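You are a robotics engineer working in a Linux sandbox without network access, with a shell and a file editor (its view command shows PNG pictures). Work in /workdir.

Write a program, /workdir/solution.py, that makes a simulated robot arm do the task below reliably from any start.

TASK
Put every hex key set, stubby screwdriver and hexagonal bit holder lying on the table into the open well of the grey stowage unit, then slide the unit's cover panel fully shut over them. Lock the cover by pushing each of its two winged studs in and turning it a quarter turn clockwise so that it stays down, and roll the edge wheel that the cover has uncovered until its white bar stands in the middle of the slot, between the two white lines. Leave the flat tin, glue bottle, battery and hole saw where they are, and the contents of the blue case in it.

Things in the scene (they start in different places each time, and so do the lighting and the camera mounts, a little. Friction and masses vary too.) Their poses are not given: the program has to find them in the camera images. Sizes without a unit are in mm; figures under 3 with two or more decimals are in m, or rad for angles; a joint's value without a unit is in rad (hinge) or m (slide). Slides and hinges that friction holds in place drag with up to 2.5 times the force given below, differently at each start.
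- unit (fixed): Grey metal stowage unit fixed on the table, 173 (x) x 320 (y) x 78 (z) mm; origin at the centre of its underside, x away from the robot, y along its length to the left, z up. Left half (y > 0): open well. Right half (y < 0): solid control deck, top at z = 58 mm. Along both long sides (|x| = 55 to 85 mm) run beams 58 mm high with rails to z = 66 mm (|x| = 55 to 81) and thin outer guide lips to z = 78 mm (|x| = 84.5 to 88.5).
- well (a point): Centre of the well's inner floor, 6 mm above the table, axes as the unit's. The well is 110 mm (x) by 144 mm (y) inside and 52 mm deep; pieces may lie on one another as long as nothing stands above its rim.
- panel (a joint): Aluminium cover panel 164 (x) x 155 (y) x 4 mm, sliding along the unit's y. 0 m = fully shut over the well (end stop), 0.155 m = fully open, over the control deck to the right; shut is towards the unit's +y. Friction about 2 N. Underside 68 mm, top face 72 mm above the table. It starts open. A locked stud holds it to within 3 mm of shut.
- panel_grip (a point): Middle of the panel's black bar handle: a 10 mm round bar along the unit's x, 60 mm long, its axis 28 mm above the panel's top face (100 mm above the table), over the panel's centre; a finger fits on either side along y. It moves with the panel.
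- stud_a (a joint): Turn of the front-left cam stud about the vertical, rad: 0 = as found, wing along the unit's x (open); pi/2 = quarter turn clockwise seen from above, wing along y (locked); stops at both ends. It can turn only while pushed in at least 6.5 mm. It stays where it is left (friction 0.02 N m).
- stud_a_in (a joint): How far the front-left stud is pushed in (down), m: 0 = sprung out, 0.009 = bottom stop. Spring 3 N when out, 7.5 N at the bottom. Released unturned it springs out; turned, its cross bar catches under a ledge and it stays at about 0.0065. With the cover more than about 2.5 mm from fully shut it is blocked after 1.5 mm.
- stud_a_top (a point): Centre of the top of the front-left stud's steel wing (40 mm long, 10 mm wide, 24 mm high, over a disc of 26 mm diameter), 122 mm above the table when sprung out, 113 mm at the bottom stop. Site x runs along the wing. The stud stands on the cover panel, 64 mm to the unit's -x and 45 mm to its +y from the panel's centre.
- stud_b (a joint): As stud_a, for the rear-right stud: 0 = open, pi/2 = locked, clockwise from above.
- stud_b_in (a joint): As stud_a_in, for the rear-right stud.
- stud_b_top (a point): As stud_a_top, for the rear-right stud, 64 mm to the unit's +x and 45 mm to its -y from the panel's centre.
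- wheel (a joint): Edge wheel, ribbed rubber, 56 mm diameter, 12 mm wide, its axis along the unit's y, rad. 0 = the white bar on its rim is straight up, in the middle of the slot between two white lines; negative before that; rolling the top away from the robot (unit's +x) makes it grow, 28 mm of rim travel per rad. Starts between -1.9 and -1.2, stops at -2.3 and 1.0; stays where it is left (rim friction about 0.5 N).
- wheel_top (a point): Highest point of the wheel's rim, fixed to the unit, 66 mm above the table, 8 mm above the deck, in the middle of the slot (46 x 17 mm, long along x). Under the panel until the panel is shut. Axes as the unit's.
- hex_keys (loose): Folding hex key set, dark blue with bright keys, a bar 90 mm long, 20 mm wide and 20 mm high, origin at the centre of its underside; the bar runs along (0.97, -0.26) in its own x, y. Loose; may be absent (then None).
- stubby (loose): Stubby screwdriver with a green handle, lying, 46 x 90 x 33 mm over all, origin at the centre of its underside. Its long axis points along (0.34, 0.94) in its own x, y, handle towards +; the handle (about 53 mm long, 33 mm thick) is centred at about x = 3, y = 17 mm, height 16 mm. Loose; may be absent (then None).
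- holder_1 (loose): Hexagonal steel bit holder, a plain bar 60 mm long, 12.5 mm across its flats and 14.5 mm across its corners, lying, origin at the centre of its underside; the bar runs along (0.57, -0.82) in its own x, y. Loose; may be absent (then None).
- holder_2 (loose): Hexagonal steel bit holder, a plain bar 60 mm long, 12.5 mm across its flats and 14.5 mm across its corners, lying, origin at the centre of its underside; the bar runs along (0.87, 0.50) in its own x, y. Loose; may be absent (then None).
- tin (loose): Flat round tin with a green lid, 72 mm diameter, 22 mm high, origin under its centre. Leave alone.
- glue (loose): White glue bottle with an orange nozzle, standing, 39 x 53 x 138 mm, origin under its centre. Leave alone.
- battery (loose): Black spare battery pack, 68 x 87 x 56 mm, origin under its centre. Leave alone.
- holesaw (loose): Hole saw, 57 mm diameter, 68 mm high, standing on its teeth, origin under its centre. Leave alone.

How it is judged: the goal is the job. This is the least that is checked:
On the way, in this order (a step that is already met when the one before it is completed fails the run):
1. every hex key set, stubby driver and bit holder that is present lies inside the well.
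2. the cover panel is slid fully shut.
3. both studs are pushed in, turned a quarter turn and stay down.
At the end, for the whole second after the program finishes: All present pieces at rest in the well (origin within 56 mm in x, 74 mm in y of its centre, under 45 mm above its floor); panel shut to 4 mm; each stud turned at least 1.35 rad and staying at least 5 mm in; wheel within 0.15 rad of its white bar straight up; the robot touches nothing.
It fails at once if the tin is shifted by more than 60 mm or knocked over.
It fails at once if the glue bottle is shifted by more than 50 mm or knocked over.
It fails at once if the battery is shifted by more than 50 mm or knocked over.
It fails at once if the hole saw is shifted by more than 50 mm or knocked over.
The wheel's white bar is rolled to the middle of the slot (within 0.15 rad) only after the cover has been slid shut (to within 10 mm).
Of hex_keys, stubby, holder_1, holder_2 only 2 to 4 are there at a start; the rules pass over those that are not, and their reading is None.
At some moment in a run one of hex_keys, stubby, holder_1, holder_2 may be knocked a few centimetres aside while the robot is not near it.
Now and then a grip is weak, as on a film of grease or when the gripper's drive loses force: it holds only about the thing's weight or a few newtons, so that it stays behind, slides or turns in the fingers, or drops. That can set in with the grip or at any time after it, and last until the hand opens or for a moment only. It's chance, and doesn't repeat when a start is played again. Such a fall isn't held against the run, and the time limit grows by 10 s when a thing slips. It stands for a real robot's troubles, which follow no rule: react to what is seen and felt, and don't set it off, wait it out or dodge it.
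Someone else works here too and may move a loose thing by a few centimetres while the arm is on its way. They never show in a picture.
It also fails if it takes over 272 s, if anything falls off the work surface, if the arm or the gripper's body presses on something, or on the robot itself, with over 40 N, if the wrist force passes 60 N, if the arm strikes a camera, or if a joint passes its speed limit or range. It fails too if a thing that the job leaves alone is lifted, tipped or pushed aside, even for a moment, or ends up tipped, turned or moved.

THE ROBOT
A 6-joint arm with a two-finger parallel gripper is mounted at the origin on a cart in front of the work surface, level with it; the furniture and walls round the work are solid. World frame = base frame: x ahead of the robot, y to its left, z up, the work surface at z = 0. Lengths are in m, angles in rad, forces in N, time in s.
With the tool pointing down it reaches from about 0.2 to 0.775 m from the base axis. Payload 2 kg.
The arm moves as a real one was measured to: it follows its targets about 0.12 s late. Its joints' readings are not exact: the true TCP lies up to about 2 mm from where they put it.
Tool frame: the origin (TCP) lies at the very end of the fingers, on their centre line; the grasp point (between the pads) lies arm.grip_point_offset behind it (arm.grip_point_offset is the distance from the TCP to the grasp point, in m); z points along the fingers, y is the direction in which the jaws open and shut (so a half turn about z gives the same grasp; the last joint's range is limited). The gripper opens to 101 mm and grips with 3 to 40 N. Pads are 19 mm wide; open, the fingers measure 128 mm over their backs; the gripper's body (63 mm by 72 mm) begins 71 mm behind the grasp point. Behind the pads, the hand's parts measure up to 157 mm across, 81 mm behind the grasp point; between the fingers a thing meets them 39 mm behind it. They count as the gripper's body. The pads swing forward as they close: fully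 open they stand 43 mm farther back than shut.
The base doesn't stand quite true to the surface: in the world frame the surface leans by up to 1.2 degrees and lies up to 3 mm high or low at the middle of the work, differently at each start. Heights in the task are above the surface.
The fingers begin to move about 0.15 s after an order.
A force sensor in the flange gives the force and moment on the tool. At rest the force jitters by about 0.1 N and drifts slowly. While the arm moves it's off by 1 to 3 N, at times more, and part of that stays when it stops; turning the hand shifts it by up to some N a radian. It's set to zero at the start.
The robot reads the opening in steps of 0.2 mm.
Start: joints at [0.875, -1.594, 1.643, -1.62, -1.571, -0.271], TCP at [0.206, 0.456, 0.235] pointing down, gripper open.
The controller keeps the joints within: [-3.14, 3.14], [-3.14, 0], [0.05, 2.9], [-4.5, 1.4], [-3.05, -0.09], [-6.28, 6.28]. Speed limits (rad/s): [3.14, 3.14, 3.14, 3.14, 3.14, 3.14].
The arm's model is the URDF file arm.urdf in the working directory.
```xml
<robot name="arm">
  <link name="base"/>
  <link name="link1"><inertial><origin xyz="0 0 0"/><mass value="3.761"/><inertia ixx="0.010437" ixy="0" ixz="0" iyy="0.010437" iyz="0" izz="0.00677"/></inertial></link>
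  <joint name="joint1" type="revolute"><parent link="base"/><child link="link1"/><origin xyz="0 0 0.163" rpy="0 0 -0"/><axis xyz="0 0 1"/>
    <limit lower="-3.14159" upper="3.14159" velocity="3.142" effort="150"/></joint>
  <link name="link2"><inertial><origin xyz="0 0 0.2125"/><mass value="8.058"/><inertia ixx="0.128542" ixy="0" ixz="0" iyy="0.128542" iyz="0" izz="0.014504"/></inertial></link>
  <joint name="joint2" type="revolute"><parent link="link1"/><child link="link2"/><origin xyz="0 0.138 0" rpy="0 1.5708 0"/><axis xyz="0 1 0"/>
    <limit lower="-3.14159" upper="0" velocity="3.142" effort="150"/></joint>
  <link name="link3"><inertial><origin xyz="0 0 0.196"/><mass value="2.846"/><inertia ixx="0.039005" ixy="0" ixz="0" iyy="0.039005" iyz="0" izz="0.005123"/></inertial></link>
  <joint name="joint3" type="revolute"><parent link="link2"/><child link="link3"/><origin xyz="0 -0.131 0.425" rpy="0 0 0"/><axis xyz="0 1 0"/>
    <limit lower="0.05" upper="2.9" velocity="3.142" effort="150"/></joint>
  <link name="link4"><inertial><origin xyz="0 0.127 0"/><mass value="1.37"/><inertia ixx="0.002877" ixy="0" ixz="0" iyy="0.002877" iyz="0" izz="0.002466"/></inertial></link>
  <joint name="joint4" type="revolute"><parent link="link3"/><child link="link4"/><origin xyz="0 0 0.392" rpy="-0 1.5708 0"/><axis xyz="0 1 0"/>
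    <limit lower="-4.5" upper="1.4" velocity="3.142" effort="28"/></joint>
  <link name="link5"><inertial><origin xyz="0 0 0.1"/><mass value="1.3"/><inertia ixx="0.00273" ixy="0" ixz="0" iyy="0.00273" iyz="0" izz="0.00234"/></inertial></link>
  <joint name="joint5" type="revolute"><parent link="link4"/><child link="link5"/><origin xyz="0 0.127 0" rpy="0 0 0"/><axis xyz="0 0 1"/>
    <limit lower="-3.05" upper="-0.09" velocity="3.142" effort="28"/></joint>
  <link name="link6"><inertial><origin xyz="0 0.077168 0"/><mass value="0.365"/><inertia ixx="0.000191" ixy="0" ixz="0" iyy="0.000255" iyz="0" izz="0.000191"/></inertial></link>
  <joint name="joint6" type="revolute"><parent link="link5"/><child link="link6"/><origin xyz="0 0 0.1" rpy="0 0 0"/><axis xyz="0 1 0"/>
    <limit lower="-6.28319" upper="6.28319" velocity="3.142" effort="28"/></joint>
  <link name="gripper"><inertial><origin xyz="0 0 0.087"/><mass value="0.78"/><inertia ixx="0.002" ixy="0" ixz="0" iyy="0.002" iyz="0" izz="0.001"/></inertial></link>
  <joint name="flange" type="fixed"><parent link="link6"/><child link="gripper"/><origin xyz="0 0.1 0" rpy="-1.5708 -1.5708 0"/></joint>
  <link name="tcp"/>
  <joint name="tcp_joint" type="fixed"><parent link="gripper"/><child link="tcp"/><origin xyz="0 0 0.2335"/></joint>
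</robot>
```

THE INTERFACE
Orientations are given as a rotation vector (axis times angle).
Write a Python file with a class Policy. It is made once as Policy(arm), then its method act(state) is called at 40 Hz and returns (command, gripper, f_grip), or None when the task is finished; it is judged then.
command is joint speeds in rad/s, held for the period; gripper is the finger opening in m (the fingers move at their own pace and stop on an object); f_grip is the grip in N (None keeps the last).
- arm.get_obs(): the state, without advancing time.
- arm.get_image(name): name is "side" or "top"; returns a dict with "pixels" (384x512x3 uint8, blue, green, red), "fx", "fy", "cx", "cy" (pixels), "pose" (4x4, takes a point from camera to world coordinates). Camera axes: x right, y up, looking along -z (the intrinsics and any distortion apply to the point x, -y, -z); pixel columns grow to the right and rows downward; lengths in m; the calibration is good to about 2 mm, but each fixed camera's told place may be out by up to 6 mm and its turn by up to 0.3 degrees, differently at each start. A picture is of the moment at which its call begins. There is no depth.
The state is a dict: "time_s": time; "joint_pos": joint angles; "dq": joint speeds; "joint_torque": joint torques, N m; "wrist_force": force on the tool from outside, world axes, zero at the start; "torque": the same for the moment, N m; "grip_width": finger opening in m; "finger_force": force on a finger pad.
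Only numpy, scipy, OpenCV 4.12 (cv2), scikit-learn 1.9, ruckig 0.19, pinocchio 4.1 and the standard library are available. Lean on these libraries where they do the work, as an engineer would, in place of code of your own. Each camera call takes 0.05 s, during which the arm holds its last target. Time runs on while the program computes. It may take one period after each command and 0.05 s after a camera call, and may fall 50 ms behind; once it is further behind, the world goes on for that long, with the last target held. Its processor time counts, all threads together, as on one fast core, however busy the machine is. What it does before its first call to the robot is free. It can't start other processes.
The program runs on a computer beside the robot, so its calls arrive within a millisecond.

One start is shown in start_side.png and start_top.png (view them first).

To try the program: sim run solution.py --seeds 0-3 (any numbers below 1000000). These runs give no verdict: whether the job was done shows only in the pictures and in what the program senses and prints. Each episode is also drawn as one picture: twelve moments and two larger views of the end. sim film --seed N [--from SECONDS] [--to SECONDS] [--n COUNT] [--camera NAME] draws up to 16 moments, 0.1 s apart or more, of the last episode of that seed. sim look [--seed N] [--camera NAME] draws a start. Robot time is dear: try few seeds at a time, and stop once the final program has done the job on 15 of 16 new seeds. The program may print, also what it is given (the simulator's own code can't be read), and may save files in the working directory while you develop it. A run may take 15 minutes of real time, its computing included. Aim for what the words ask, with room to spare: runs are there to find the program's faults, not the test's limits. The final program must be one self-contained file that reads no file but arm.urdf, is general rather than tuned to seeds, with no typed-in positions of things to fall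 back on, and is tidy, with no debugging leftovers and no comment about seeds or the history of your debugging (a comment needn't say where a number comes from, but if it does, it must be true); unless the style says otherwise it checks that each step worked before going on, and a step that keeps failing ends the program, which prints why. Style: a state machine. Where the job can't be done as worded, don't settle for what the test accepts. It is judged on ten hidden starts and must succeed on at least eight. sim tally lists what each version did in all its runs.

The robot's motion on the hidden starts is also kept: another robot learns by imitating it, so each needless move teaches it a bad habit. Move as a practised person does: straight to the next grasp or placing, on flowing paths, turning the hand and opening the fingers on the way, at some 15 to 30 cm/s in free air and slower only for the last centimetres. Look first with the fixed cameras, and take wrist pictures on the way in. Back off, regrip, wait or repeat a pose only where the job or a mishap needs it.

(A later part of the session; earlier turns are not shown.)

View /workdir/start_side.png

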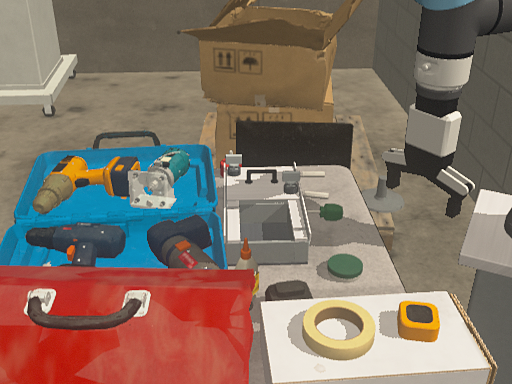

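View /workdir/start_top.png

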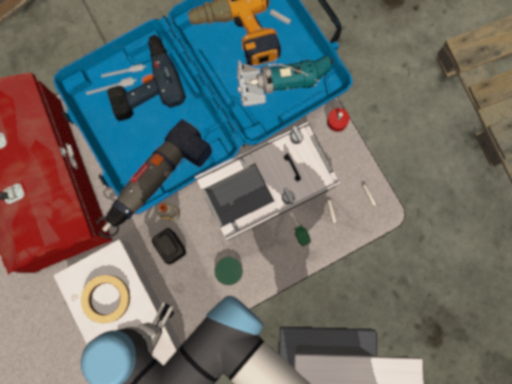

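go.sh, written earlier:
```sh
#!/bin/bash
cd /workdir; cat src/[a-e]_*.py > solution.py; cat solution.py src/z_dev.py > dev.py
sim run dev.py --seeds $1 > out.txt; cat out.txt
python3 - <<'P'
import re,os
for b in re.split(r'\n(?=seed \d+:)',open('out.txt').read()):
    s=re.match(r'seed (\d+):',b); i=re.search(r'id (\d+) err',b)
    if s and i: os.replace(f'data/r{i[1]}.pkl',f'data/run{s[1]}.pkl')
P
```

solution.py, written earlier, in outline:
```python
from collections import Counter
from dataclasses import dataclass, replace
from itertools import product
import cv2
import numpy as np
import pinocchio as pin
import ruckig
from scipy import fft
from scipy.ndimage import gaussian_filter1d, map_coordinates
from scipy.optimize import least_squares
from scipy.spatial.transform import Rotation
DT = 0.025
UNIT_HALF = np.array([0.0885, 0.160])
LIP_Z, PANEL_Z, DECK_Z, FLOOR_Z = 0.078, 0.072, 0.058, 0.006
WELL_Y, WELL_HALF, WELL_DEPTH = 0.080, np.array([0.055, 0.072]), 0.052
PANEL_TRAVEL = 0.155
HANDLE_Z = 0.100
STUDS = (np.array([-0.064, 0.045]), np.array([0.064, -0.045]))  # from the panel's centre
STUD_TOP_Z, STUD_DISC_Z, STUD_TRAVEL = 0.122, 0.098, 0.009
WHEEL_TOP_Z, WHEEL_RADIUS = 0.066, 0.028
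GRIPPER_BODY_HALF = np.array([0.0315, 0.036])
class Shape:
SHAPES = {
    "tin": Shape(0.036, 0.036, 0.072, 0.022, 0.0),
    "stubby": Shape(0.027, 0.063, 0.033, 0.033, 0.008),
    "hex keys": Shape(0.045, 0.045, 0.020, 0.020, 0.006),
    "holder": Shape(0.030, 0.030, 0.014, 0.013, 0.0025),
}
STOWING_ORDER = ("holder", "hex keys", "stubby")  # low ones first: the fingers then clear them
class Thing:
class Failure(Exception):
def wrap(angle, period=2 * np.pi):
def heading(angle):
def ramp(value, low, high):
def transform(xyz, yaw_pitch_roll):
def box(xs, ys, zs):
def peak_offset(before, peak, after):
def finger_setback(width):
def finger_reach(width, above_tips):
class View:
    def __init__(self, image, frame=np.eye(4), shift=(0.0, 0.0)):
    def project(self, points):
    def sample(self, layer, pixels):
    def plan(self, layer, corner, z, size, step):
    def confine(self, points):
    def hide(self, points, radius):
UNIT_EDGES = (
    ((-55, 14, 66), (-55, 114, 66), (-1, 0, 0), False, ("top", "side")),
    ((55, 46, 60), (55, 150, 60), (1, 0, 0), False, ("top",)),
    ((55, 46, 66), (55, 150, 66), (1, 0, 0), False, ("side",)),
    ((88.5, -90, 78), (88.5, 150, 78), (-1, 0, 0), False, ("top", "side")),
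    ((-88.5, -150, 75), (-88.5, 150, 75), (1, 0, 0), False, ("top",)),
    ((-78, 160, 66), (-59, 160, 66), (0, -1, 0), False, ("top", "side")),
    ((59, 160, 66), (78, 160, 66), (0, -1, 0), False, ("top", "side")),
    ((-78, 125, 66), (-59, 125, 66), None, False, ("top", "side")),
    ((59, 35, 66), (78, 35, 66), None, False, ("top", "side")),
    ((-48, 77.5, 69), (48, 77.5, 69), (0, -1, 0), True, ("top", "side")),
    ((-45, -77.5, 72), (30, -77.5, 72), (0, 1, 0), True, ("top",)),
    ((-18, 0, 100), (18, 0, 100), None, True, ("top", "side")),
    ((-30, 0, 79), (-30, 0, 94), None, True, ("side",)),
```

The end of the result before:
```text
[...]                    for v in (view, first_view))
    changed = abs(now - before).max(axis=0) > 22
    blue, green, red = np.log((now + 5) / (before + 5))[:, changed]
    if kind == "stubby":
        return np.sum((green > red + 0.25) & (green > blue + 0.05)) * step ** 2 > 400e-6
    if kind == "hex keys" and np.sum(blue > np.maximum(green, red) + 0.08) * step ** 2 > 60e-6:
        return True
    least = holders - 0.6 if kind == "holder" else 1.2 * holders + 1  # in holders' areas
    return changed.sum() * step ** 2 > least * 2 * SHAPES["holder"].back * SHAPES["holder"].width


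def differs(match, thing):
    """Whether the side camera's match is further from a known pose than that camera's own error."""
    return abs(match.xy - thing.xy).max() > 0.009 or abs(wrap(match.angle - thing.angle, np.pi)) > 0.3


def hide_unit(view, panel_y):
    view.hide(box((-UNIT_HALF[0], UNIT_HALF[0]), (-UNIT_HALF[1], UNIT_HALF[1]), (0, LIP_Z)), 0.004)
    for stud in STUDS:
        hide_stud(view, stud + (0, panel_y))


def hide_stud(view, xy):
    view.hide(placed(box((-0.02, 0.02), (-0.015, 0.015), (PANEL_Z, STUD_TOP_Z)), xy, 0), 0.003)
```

```bash
cd /workdir && ./go.sh 100,102; cat tops.py v.py lg.py; ls data | head -80
```

```text
seed 100: ran (52.68 s, 0.83 s of it while the program computed)
  peaks (forces smoothed over 0.04 s; joint_speed as a share of its limit): {'wrist_N': 17.59, 'joint_speed': 0.23}; upsets: ['holder_2 knocked at 10.6 s']
  printed:
    20.8 s: the hand bumped into something in state carry
    31.9 s: a piece still lies on the table
    32.4 s: there is no room for the fingers beside a piece
    41.9 s: there is no room for the fingers beside a piece
    Giving up at 51.4 s: there is no room for the fingers beside a piece (3 times)
    id 38732 err [0. 0.] plane [ 0.4 -0.6 -1.7] wheel None stowed [('hol', -25), ('hol', 20), ('hex', -5), ('stu', 25)]
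    peaks {'grasp': 18, 'release': 11, 'back_off': 22} vis 0.4 [2.3 1.4] angles []
seed 102: ran (30.77 s, 0.95 s of it while the program computed)
  peaks (forces smoothed over 0.04 s; joint_speed as a share of its limit): {'wrist_N': 12.93, 'joint_speed': 0.2}; upsets: ['holder_2 knocked at 10.5 s']
  printed:
    8.2 s: there is no room for the fingers beside a piece
    18.7 s: there is no room for the fingers beside a piece
    Giving up at 29.5 s: there is no room for the fingers beside a piece (3 times)
    id 50782 err [0. 0.] plane [0.5 7.9 3.9] wheel None stowed [('hol', 25)]
    peaks {'grasp': 17, 'release': 11} vis 3.8 [11.7  3.8] angles []
seed 100 drawn, picture: /workdir/pics/film_54_100.png
seed 102 drawn, picture: /workdir/pics/film_54_102.png
2 run
import pickle,cv2,numpy as np,sys
from solution import *
r=[]
for sd in sys.argv[2:]:
  d=pickle.load(open(f'data/run{sd}.pkl','rb')); last=-9
  for n,tag,st,im in d['ims']:
    if n=='top' and tag in sys.argv[1] and st['time_s']>last+1:
        last=st['time_s']; v=View(im,d['unit'],d['shifts'][n]); c=v.plan(v.pixels,(-.28,-.3),.03,(267,400),.0015)
        cv2.putText(c,f"{sd} {tag} {st['time_s']:.1f}",(5,20),0,.6,(0,255,255),2); r.append(c)
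r+=[r[0]*0]*(-len(r)%4)
cv2.imwrite('t.png',np.vstack([np.hstack(r[i:i+4]) for i in range(0,len(r),4)]))
from solution import *
import pickle,time,collections
np.set_printoptions(precision=1,suppress=True,linewidth=170)
q0=np.array([0.8747, -1.5939,  1.6434, -1.6203, -1.5708, -0.2713]); K=Kinematics()
R=collections.defaultdict(list)
for i in range(20):
    d=pickle.load(open(f'data/s{i}.pkl','rb')); T,py,sh=find_unit(d); K.frame=pin.SE3(T)
    F=Finder({c:View(d[c],T,sh[c]) for c in d},find_table(View(d['top'],T,sh['top'])))
    def mk(cams):
        V={c:View(d[c],T,sh[c]) for c in cams}
        for v in V.values(): v.confine(F.area); K.hide_arm(v,q0,.101); hide_unit(v,py)
        return V,{c:table_colours(v) for c,v in V.items()}
    V,C=mk(d); found=[]
    for kind in('tin','stubby','hex keys','holder','holder'):
        th,q,s=F.match(kind,V,C)
        if s>.75: R[kind+(' yes' if q>.3 else ' no')].append(round(q,2))
        if q>.3 and s>.75:
            found.append(th)
            for v in V.values(): hide_thing(v,th)
    V2,C2=mk(['side'])
    for th in found:
        if th.kind in('tin','stubby'): F.make_filters('side',V2['side'],th.kind,th.xy)
        n,q,s=F.match(th.kind,V2,C2,th,.08)
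        R[th.kind].append(np.r_[(n.xy-th.xy)*1e3,np.degrees(wrap(n.angle-th.angle,2*np.pi if th.kind=='stubby' else np.pi)),q*10,s*10,10*V2['side'].sample(V2['side'].visible,V2['side'].project(placed(shaft_points(),th.xy,th.angle))).mean()])
        hide_thing(V2['side'],n)
for k,v in R.items():
    v=np.array(v)
    if v.ndim==1: print(k,len(v),v.min(),v.max())
    else: print(k,v.mean(0),v.min(0),v.max(0))
print(np.array(R['stubby']).T)
import pickle,sys,numpy as np
np.set_printoptions(precision=1,suppress=True,linewidth=170,floatmode='fixed')
d=pickle.load(open(f'data/run{sys.argv[1]}.pkl','rb')); a,b,k=float(sys.argv[2]),float(sys.argv[3]),int(sys.argv[4])
print(' '.join(d['ev']))
S=np.array([1e3,1e3,1e3,57.3])
for l in [l for l in d['log'] if a<=l[1]<=b][::k]:
    print(l[0][:5],f'{l[1]:.2f}',l[2]*S,l[3]*S,l[4],f'w{l[5]*1e3:.1f} f{l[6]:.1f} mz{l[8][2]:.2f}')
exp1.pkl
run0.pkl
run1.pkl
run10.pkl
run100.pkl
run102.pkl
run11.pkl
run12.pkl
run13.pkl
run15.pkl
run17.pkl
run2.pkl
run20.pkl
run21.pkl
run22.pkl
run23.pkl
run24.pkl
run3.pkl
run4.pkl
run5.pkl
run6.pkl
run8.pkl
run9.pkl
s0.pkl
s1.pkl
s10.pkl
s11.pkl
s12.pkl
s13.pkl
s14.pkl
s15.pkl
s16.pkl
s17.pkl
s18.pkl
s19.pkl
s2.pkl
s3.pkl
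s4.pkl
s5.pkl
s6.pkl
s7.pkl
s8.pkl
s9.pkl
x0.pkl
x1.pkl
x10.pkl
x11.pkl
x12.pkl
x13.pkl
x14.pkl
x15.pkl
x16.pkl
x17.pkl
x18.pkl
x19.pkl
x2.pkl
x3.pkl
x4.pkl
x5.pkl
x6.pkl
x7.pkl
x8.pkl
x9.pkl
```

```bash
cd /workdir && cat > sv.py <<'E'
# replay every two-camera survey of logged runs
from solution import *
import pickle,sys
np.set_printoptions(precision=0,suppress=True,linewidth=170)
K=Kinematics()
def surveys(sd):
    d=pickle.load(open(f'data/run{sd}.pkl','rb')); T,sh=d['unit'],d['shifts']; K.frame=pin.SE3(d['frame'])
    ims=d['ims']; first={n:im for n,_,_,im in ims[:2]}
    _,py,_=find_unit(first)
    F=Finder({c:View(first[c],T,sh[c]) for c in first},find_table(View(first['top'],T,sh['top'])))
    for k in range(2,len(ims)-1):
        if ims[k][0]=='top' and ims[k+1][0]=='side' and ims[k+1][2]['time_s']-ims[k][2]['time_s']<.15:
            V={};C={}
            for n,tag,st,im in ims[k:k+2]:
                v=View(im,T,sh[n]); K.hide_arm(v,np.array(st['joint_pos']),st['grip_width']); v.confine(F.area); hide_unit(v,py)
                c=table_colours(v)
                if c: V[n]=v;C[n]=c
            yield tag,st['time_s'],F,V,C
if __name__=='__main__':
  R=[]
  for sd in sys.argv[1:]:
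    for tag,t,F,V,C in surveys(sd):
        out=[];P={c:v.plan(v.pixels,(-.3,-.32),.01,(190,400),.0015) for c,v in V.items()}
        S={c:v.plan((C[c]['steel']*200*v.visible+50*(1-v.visible)).astype(np.uint8),(-.3,-.32),.01,(190,400),.0015) for c,v in V.items()}
        for kind in ("tin", "stubby", "hex keys", "holder", "holder"):
            th,q,s=F.match(kind,V,C)
            ok=q>.3 and s>.75
            out.append(f"{'*'*ok}{kind[:3]} {th.xy*1e3} {np.degrees(th.angle):.0f} q{q:.2f} s{s:.2f}")
            if ok:
                for v in V.values(): hide_thing(v,th)
                for p in P.values():
                    a,b=[((th.xy+l*heading(th.angle)-(-.3,-.32))/.0015)[::-1].astype(int) for l in(-SHAPES[kind].back,SHAPES[kind].front)]
                    cv2.line(p,a,b,(0,0,255),1)
        print(sd,tag,f'{t:.1f}',' | '.join(out))
        if len(V)==2: R.append(np.hstack([P['top'],cv2.cvtColor(S['top'],8),P['side'],cv2.cvtColor(S['side'],8)]))
  cv2.imwrite('t.png',np.vstack(R[:8]))
E
python3 sv.py 100 102; python3 lg.py 100 19.5 21.3 2
```

View /workdir/t.png

```text
100 locate 1.0 *tin [-133.    6.] 0 q0.73 s1.41 | *stu [-143.  211.] 11 q0.82 s1.60 | *hex [-135.  116.] 13 q0.54 s1.41 | *hol [-158. -196.] 16 q0.59 s1.55 | *hol [-138.  -94.] 172 q0.48 s1.41
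100 reach_cover 31.8 *tin [-133.    6.] 0 q0.77 s1.25 | stu [-122.   17.] 69 q2.77 s0.00 | hex [-105.   52.] 80 q0.46 s0.46 | *hol [-103.   65.] 89 q0.56 s0.83 | hol [-154.  -67.] 73 q0.07 s1.15
100 search 41.6 *tin [-133.    6.] 0 q0.73 s1.41 | stu [-123.   -6.] -70 q2.91 s0.00 | *hex [-104.  -76.] 90 q0.64 s0.79 | *hol [-103.   62.] 90 q0.61 s0.80 | hol [-106. -127.] 99 q0.53 s0.34
100 search 51.1 *tin [-134.    6.] 0 q0.73 s1.41 | stu [-123.   -6.] -70 q2.91 s0.00 | *hex [-104.  -77.] 91 q0.63 s0.79 | *hol [-103.   62.] 90 q0.63 s0.80 | hol [-100. -126.] 82 q0.40 s0.36
102 locate 1.1 *tin [-144.  -10.] 0 q0.73 s1.53 | stu [-122.  -13.] -70 q2.52 s0.00 | *hex [-145. -216.] 173 q0.55 s1.39 | *hol [-146.  205.] 166 q0.57 s1.60 | *hol [-103.  -71.] 91 q0.53 s0.92
102 search 18.4 *tin [-144.  -10.] 0 q0.73 s1.53 | stu [-123.  -13.] -69 q2.32 s0.01 | *hex [-145. -216.] 173 q0.56 s1.39 | *hol [-103.  -69.] 90 q0.51 s0.92 | hol [-103.   22.] 93 q0.54 s0.69
102 search 29.1 *tin [-144.  -10.] 0 q0.73 s1.53 | stu [-122.  -12.] -69 q2.46 s0.00 | *hex [-145. -216.] 173 q0.55 s1.39 | *hol [-103.  -71.] 89 q0.55 s0.92 | *hol [-102.   31.] 96 q0.41 s0.83
locate@0.0 approach@1.3 grasp@3.9 carry@5.9 lower@7.5 release@8.9 approach@9.1 grasp@11.8 carry@12.8 lower@15.2 release@17.1 approach@17.3 grasp@18.9 carry@19.9 back_off@20.8 carry@21.3 lower@22.0 release@23.5 approach@23.7 grasp@25.6 carry@26.6 lower@28.1 release@29.6 reach_cover@29.8 approach@32.4 drag_clear@32.4 search@38.9 approach@41.9 drag_clear@41.9 search@48.4 approach@51.4 drag_clear@51.4
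grasp 19.51 [-135.5  116.1    4.8   13.1] [-135.6  116.1   10.2   13.1] [-0.3 -0.5 -0.6] w50.0 f0.0 mz-0.01
grasp 19.56 [-135.5  116.1    4.8   13.1] [-135.7  116.1    7.3   13.1] [ 0.3 -0.2 -0.7] w50.0 f0.0 mz-0.01
grasp 19.61 [-135.5  116.1    4.8   13.1] [-135.6  116.1    5.9   13.1] [ 0.6 -0.0 -0.5] w50.0 f0.0 mz-0.01
grasp 19.66 [-135.5  116.1    4.8   13.1] [-135.6  116.1    5.2   13.1] [ 0.4  0.5 -0.4] w48.0 f0.0 mz-0.01
grasp 19.71 [-135.5  116.1    4.8   13.1] [-135.6  116.1    5.0   13.1] [0.4 0.4 0.1] w41.8 f0.0 mz-0.00
grasp 19.76 [-135.5  116.1    4.8   13.1] [-135.5  116.1    4.9   13.1] [0.1 0.2 0.3] w35.4 f0.0 mz-0.01
grasp 19.81 [-135.5  116.1    4.8   13.1] [-135.5  116.1    4.8   13.1] [0.5 0.1 0.0] w29.2 f0.0 mz-0.01
grasp 19.86 [-135.5  116.1    4.8   13.1] [-135.5  116.1    4.8   13.1] [0.7 1.5 0.5] w22.8 f0.1 mz-0.01
grasp 19.91 [-135.5  116.1    4.8   13.1] [-135.3  116.0    5.0   13.1] [0.1 0.2 2.6] w19.4 f11.5 mz-0.01
carry 19.96 [-135.5  116.1    5.0   13.1] [-135.3  116.0    4.9   13.1] [0.1 0.1 2.3] w19.4 f11.5 mz-0.01
carry 20.01 [-135.5  116.1    6.0   13.1] [-135.3  116.0    5.0   13.1] [0.3 0.0 1.5] w19.4 f11.4 mz-0.01
carry 20.06 [-135.5  116.1    8.6   13.1] [-135.5  116.1    5.0   13.1] [ 0.1  0.2 -2.0] w19.4 f11.0 mz-0.01
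carry 20.11 [-135.5  116.1   13.5   13.1] [-135.7  116.1    5.6   13.1] [ 0.1  0.8 -2.2] w19.4 f10.8 mz-0.01
carry 20.16 [-135.5  116.1   20.6   13.1] [-135.8  116.1    7.5   13.1] [-0.3  1.1 -2.9] w19.4 f10.7 mz-0.01
carry 20.21 [-135.5  116.1   29.8   13.1] [-135.9  116.2   11.2   13.1] [ 0.2  0.1 -3.6] w19.4 f11.0 mz-0.01
carry 20.26 [-135.5  116.1   40.8   13.1] [-135.9  116.2   16.9   13.1] [ 1.4  0.5 -2.5] w19.4 f11.0 mz-0.01
carry 20.31 [-135.5  116.1   52.6   13.1] [-135.9  116.2   24.6   13.1] [-0.6  0.3 -2.3] w19.4 f11.0 mz-0.01
carry 20.36 [-135.5  116.1   64.4   13.1] [-135.7  116.1   34.2   13.1] [ 0.7  0.3 -2.2] w19.4 f11.0 mz-0.00
carry 20.41 [-135.5  116.1   75.3   13.1] [-135.6  116.1   45.0   13.1] [ 0.9 -0.8 -2.4] w19.4 f11.0 mz-0.01
carry 20.46 [-135.5  116.1   84.6   13.1] [-135.5  116.1   56.3   13.1] [ 0.0 -0.2 -4.0] w19.4 f11.2 mz0.00
carry 20.51 [-135.3  116.0   91.6   13.1] [-135.5  116.0   67.2   13.1] [-1.2 -0.2 -2.5] w19.4 f11.4 mz-0.01
carry 20.56 [-134.4  115.7   96.5   13.0] [-135.3  116.0   77.3   13.1] [-1.0  0.4 -0.8] w19.4 f11.4 mz-0.01
carry 20.61 [-131.7  114.9   99.2   12.7] [-135.1  115.9   85.6   13.1] [-0.6 -0.2 -2.7] w19.4 f11.4 mz-0.01
carry 20.66 [-127.0  113.5  100.2   12.3] [-134.2  115.7   91.9   13.0] [-0.1  0.1 -0.7] w19.4 f11.4 mz-0.01
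carry 20.71 [-120.1  111.4  100.3   11.6] [-132.3  115.2   96.1   12.8] [-0.5  0.7 -0.7] w19.4 f11.4 mz-0.01
back_ 20.76 [-129.0  114.2   98.4   12.4] [-129.0  114.2   98.4   12.4] [-15.5   3.3   5.8] w19.4 f12.4 mz0.12
back_ 20.81 [-129.0  114.2   98.8   12.4] [-125.8  113.0   99.1   12.0] [-15.5   2.3  11.1] w19.4 f13.9 mz0.17
back_ 20.86 [-129.0  114.2  100.5   12.4] [-126.3  113.1   98.8   12.1] [ 0.3 -0.6 -2.2] w19.4 f11.8 mz-0.01
back_ 20.91 [-129.0  114.2  103.9   12.4] [-127.5  113.7   99.0   12.3] [-0.0  1.4 -2.5] w19.4 f11.8 mz-0.01
back_ 20.96 [-129.0  114.2  108.5   12.4] [-128.6  114.0  100.0   12.4] [ 0.1  0.9 -2.1] w19.4 f11.8 mz-0.01
back_ 21.01 [-129.0  114.2  113.4   12.4] [-129.0  114.2  102.3   12.4] [ 0.6  0.3 -2.5] w19.4 f11.8 mz-0.01
back_ 21.06 [-129.0  114.2  118.3   12.4] [-129.2  114.2  105.9   12.4] [ 0.1  0.1 -1.8] w19.4 f11.8 mz-0.01
back_ 21.11 [-129.0  114.2  122.8   12.4] [-129.2  114.2  110.3   12.4] [-0.3 -0.6 -2.1] w19.4 f11.8 mz-0.01
back_ 21.16 [-129.0  114.2  126.2   12.4] [-129.1  114.2  114.9   12.4] [ 0.7  0.2 -1.1] w19.4 f11.8 mz-0.01
back_ 21.21 [-129.0  114.2  127.9   12.4] [-129.1  114.2  119.5   12.4] [-0.2 -0.2 -0.8] w19.4 f11.8 mz-0.01
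back_ 21.26 [-129.0  114.2  128.4   12.4] [-129.0  114.1  123.3   12.4] [-0.7 -0.1 -0.5] w19.4 f11.8 mz-0.01
```

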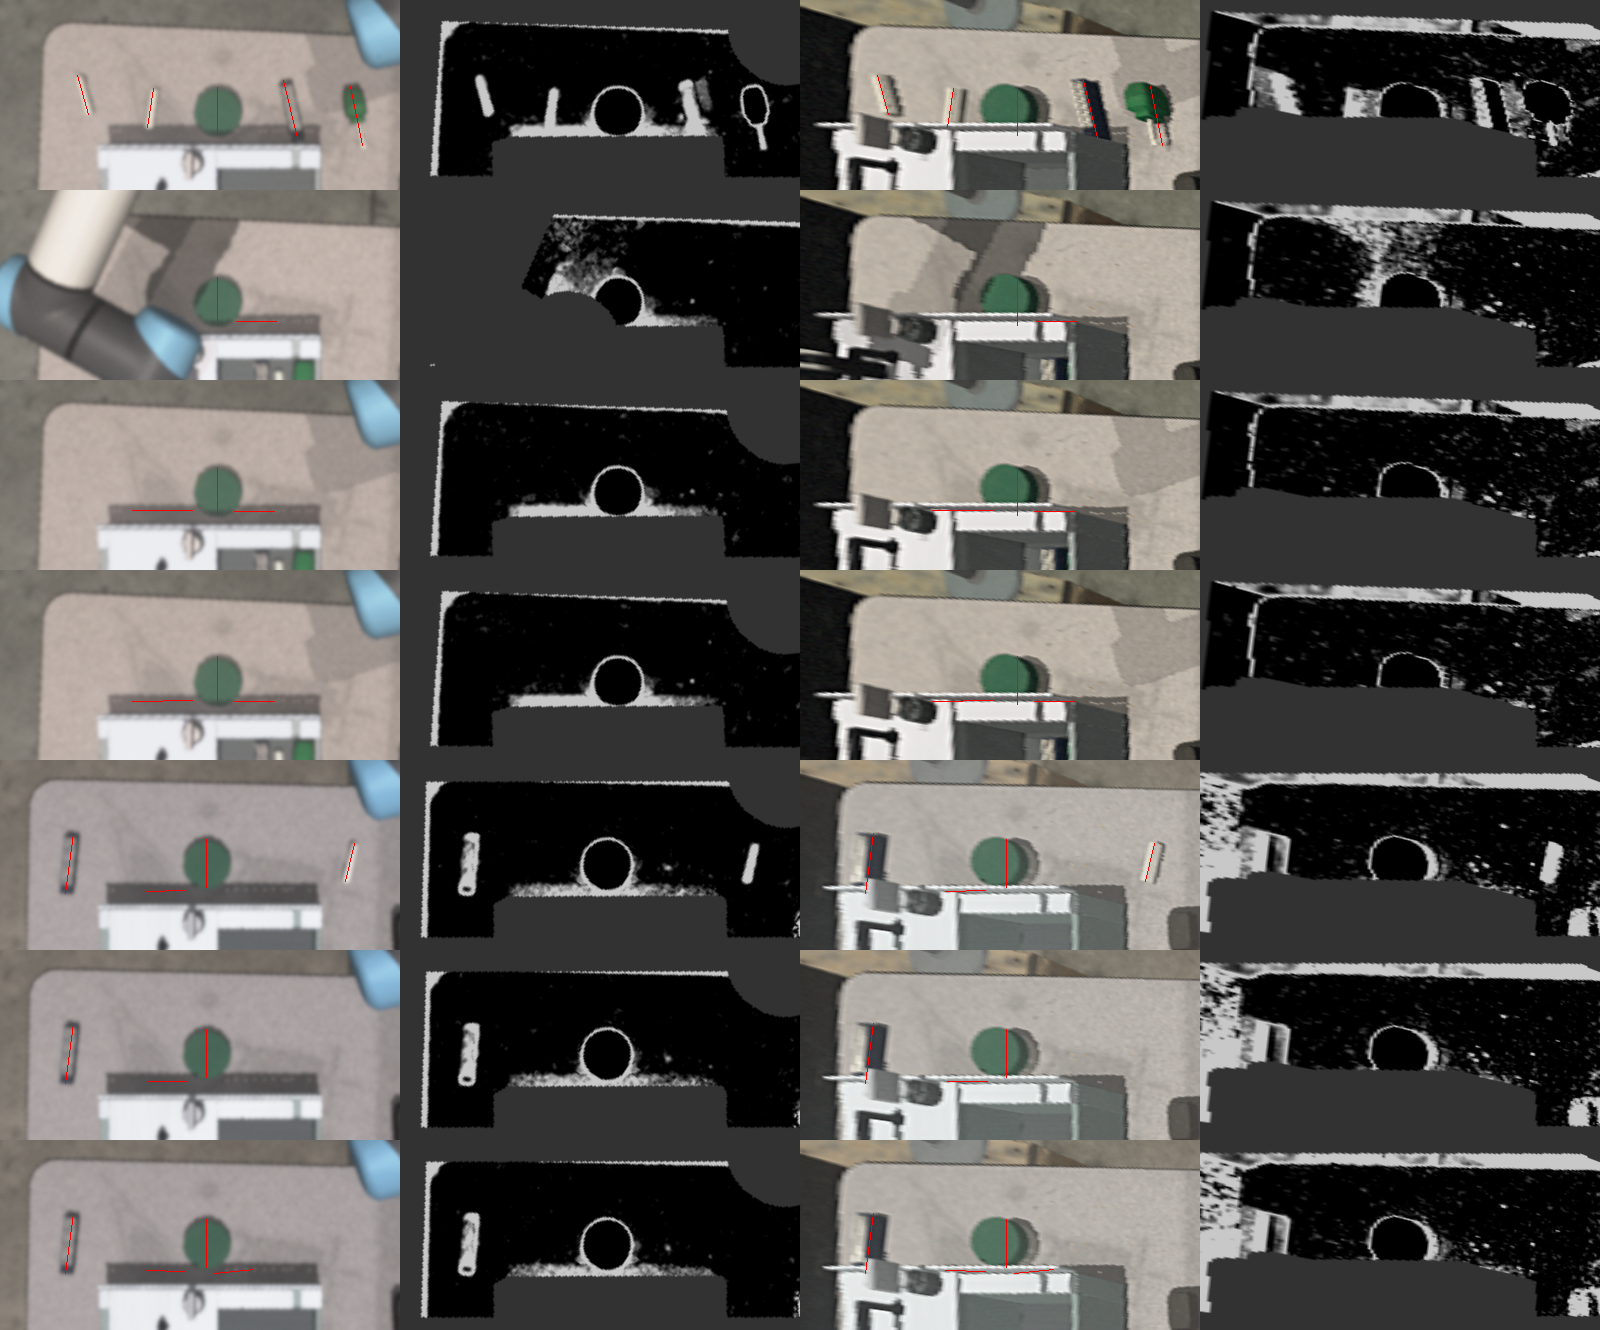

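```bash
cd /workdir && sim film --seed 100 --from 19.9 --to 21.0 --n 8 --camera side; sim --help | head -30; cat im.py; python3 - <<'E'
import pickle
d=pickle.load(open('data/x0.pkl','rb')); print(type(d), d.keys() if hasattr(d,'keys') else len(d))
E
ls *.py
```

```text
picture: /workdir/pics/part_4_100.png
usage: sim [-h] {run,look,film,tally} ...

positional arguments:
  {run,look,film,tally}

options:
  -h, --help            show this help message and exit
from solution import *
import pickle,sys
d=pickle.load(open(f'data/run{sys.argv[1]}.pkl','rb')); r=[]
for n,tag,st,im in d['ims']:
    if float(sys.argv[2])<=st['time_s']<=float(sys.argv[3]):
        v=View(im,d['unit'],d['shifts'][n]); c=v.plan(v.pixels,(-.28,-.3),.007,(400,600),.001)
        cv2.putText(c,f"{n} {tag} {st['time_s']:.1f}",(5,20),0,.6,(0,255,255),2)
        cv2.rectangle(c,(140,191),(460,368),(0,0,255)); r.append(c)
r+=[r[0]*0]*(-len(r)%3)
cv2.imwrite('t.png',np.vstack([np.hstack(r[i:i+3]) for i in range(0,len(r),3)]))
<class 'numpy.ndarray'> 11
dev.py
exp1.py
exp1_body.py
im.py
inject.py
lg.py
lib.py
per.py
probe.py
solution.py
sv.py
tops.py
v.py
v2.py
w.py
```

View /workdir/pics/part_4_100.png

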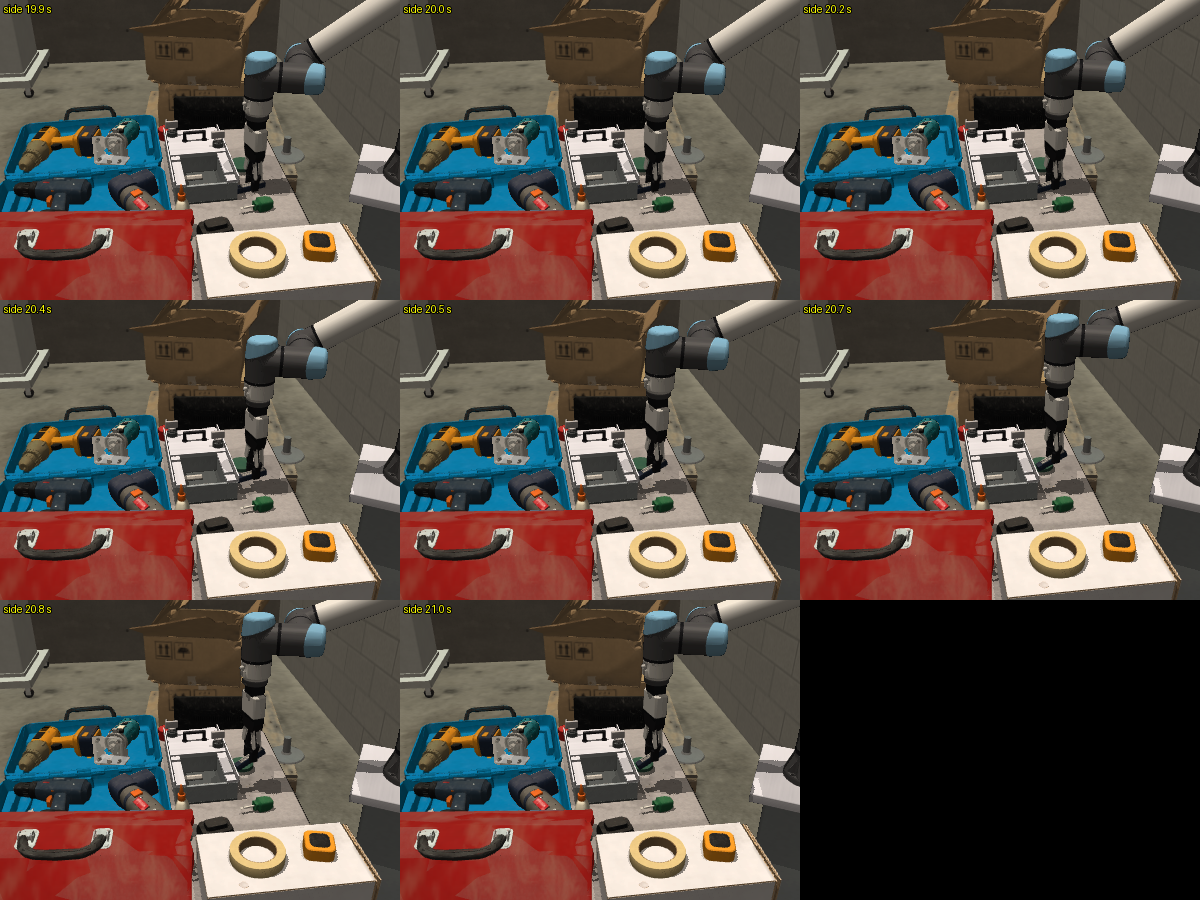

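```bash
cd /workdir && sim film --seed 100 --from 19.8 --to 20.7 --n 4 --camera side; python3 - <<'E'
import pickle,numpy as np,cv2,glob,os
np.set_printoptions(precision=3,suppress=True,linewidth=170)
d=pickle.load(open('data/run100.pkl','rb')); R=d['frame'][:3,:3]
for l in [l for l in d['log'] if 19.6<l[1]<21.9][::3]: print(l[0],round(l[1],2),round(l[3][2]*1e3),l[4].round(1),R.T@l[8])
p=cv2.imread('pics/part_4_100.png')
T=[cv2.resize(p[y+130:y+220,x+200:x+300],None,fx=4,fy=4,interpolation=cv2.INTER_CUBIC) for y in(0,300,600) for x in(0,400,800)][:8]
cv2.imwrite('t.png',np.vstack([np.hstack(T[:4]),np.hstack(T[4:])]))
E
```

View /workdir/t.png

```text
picture: /workdir/pics/part_5_100.png
grasp 19.61 6 [ 0.6 -0.  -0.5] [ 0.002  0.014 -0.006]
grasp 19.68 5 [0.4 0.7 0.1] [ 0.002  0.    -0.008]
grasp 19.76 5 [0.1 0.2 0.3] [ 0.001  0.005 -0.01 ]
grasp 19.83 5 [0.3 0.3 0.4] [-0.002  0.008 -0.005]
grasp 19.91 5 [0.1 0.2 2.6] [ 0.031  0.143 -0.012]
carry 19.98 5 [0.2 0.2 2. ] [ 0.016  0.028 -0.005]
carry 20.06 5 [ 0.1  0.2 -2. ] [ 0.01   0.023 -0.008]
carry 20.13 6 [ 0.2  0.8 -2.5] [ 0.005  0.03  -0.011]
carry 20.21 11 [ 0.2  0.1 -3.6] [-0.011  0.045 -0.006]
carry 20.28 20 [ 0.7  0.8 -2.9] [ 0.006  0.024 -0.016]
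carry 20.36 34 [ 0.7  0.3 -2.2] [ 0.005  0.021 -0.003]
carry 20.43 51 [ 0.6 -0.6 -4.4] [ 0.012  0.016 -0.009]
carry 20.51 67 [-1.2 -0.2 -2.5] [-0.085  0.435 -0.008]
carry 20.58 82 [-0.4  0.2 -0.9] [ 0.01   0.301 -0.008]
carry 20.66 92 [-0.1  0.1 -0.7] [ 0.033  0.12  -0.005]
carry 20.73 97 [-0.4  0.7 -0.9] [ 0.061  0.201 -0.002]
back_off 20.81 99 [-15.5   2.3  11.1] [0.97  6.176 0.166]
back_off 20.88 99 [-0.2  0.5 -1.9] [ 0.027  0.035 -0.004]
back_off 20.96 100 [ 0.1  0.9 -2.1] [ 0.031  0.075 -0.01 ]
back_off 21.03 104 [ 0.5  0.3 -1.6] [ 0.016  0.031 -0.009]
back_off 21.11 110 [-0.3 -0.6 -2.1] [ 0.003  0.02  -0.009]
back_off 21.18 117 [-0.3  0.4 -1.3] [ 0.004  0.018 -0.01 ]
back_off 21.26 123 [-0.7 -0.1 -0.5] [ 0.005  0.018 -0.012]
carry 21.33 127 [-0.2 -0.3 -1.2] [ 0.006  0.016 -0.005]
carry 21.41 128 [ 0.3  0.5 -1.5] [ 0.006  0.021 -0.014]
carry 21.48 129 [ 0.1  0.6 -1.7] [ 0.042  0.091 -0.002]
carry 21.56 132 [-0.8  0.9 -0.9] [ 0.055  0.172 -0.011]
carry 21.63 136 [-1.6  0.5 -0.9] [ 0.066  0.208 -0.013]
carry 21.71 141 [-0.8  0.7 -1. ] [ 0.062  0.2   -0.012]
carry 21.78 144 [0.5 1.5 0.9] [ 0.039  0.109 -0.013]
carry 21.86 145 [-0.1  0.9 -0.9] [ 0.009  0.057 -0.012]
```

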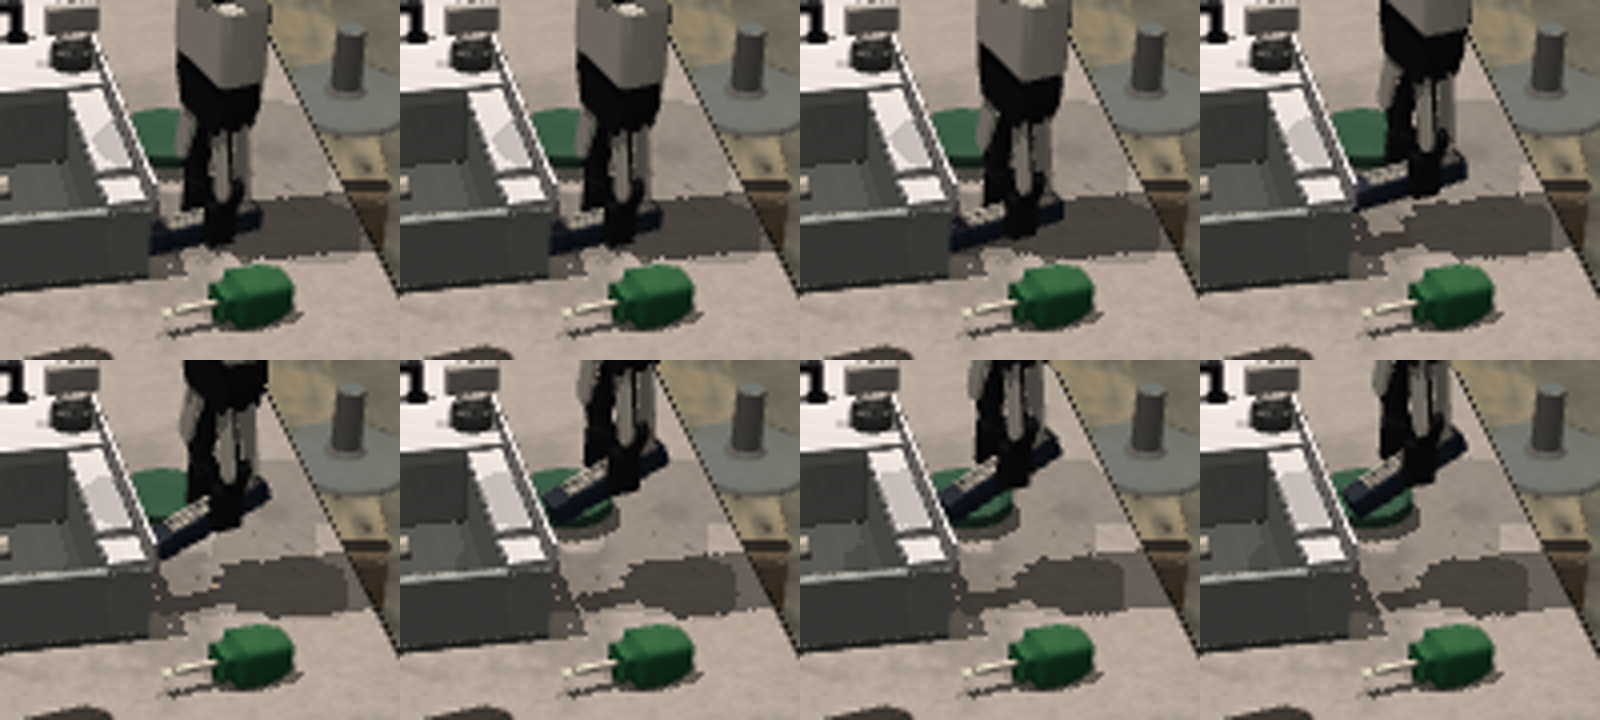

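```bash
cd /workdir && cat probe.py; cat > probe2.py <<'E'
import pickle,glob
class Policy:
    def __init__(s,arm): s.a=arm
    def act(s,st):
        d={c:s.a.get_image(c) for c in('top','side')}
        pickle.dump(d,open(f"data/p{int(abs(d['top']['pose'][0,3])*1e8)%1000000}.pkl",'wb'))
E
sim run probe2.py --seeds 200-223 | grep -c ran; ls data/p*.pkl | wc -l
```

```text
import numpy as np, pickle, time, os
class Policy:
    def __init__(s, arm):
        s.arm=arm
    def act(s, st):
        d={n:s.arm.get_image(n) for n in ('side','top')}
        i=int(abs(d['top']['pose'][0,3])*1e7)%100000
        pickle.dump(d,open(f'data/p{i}.pkl','wb'))
        print('id',i)
        return None
24
24
```

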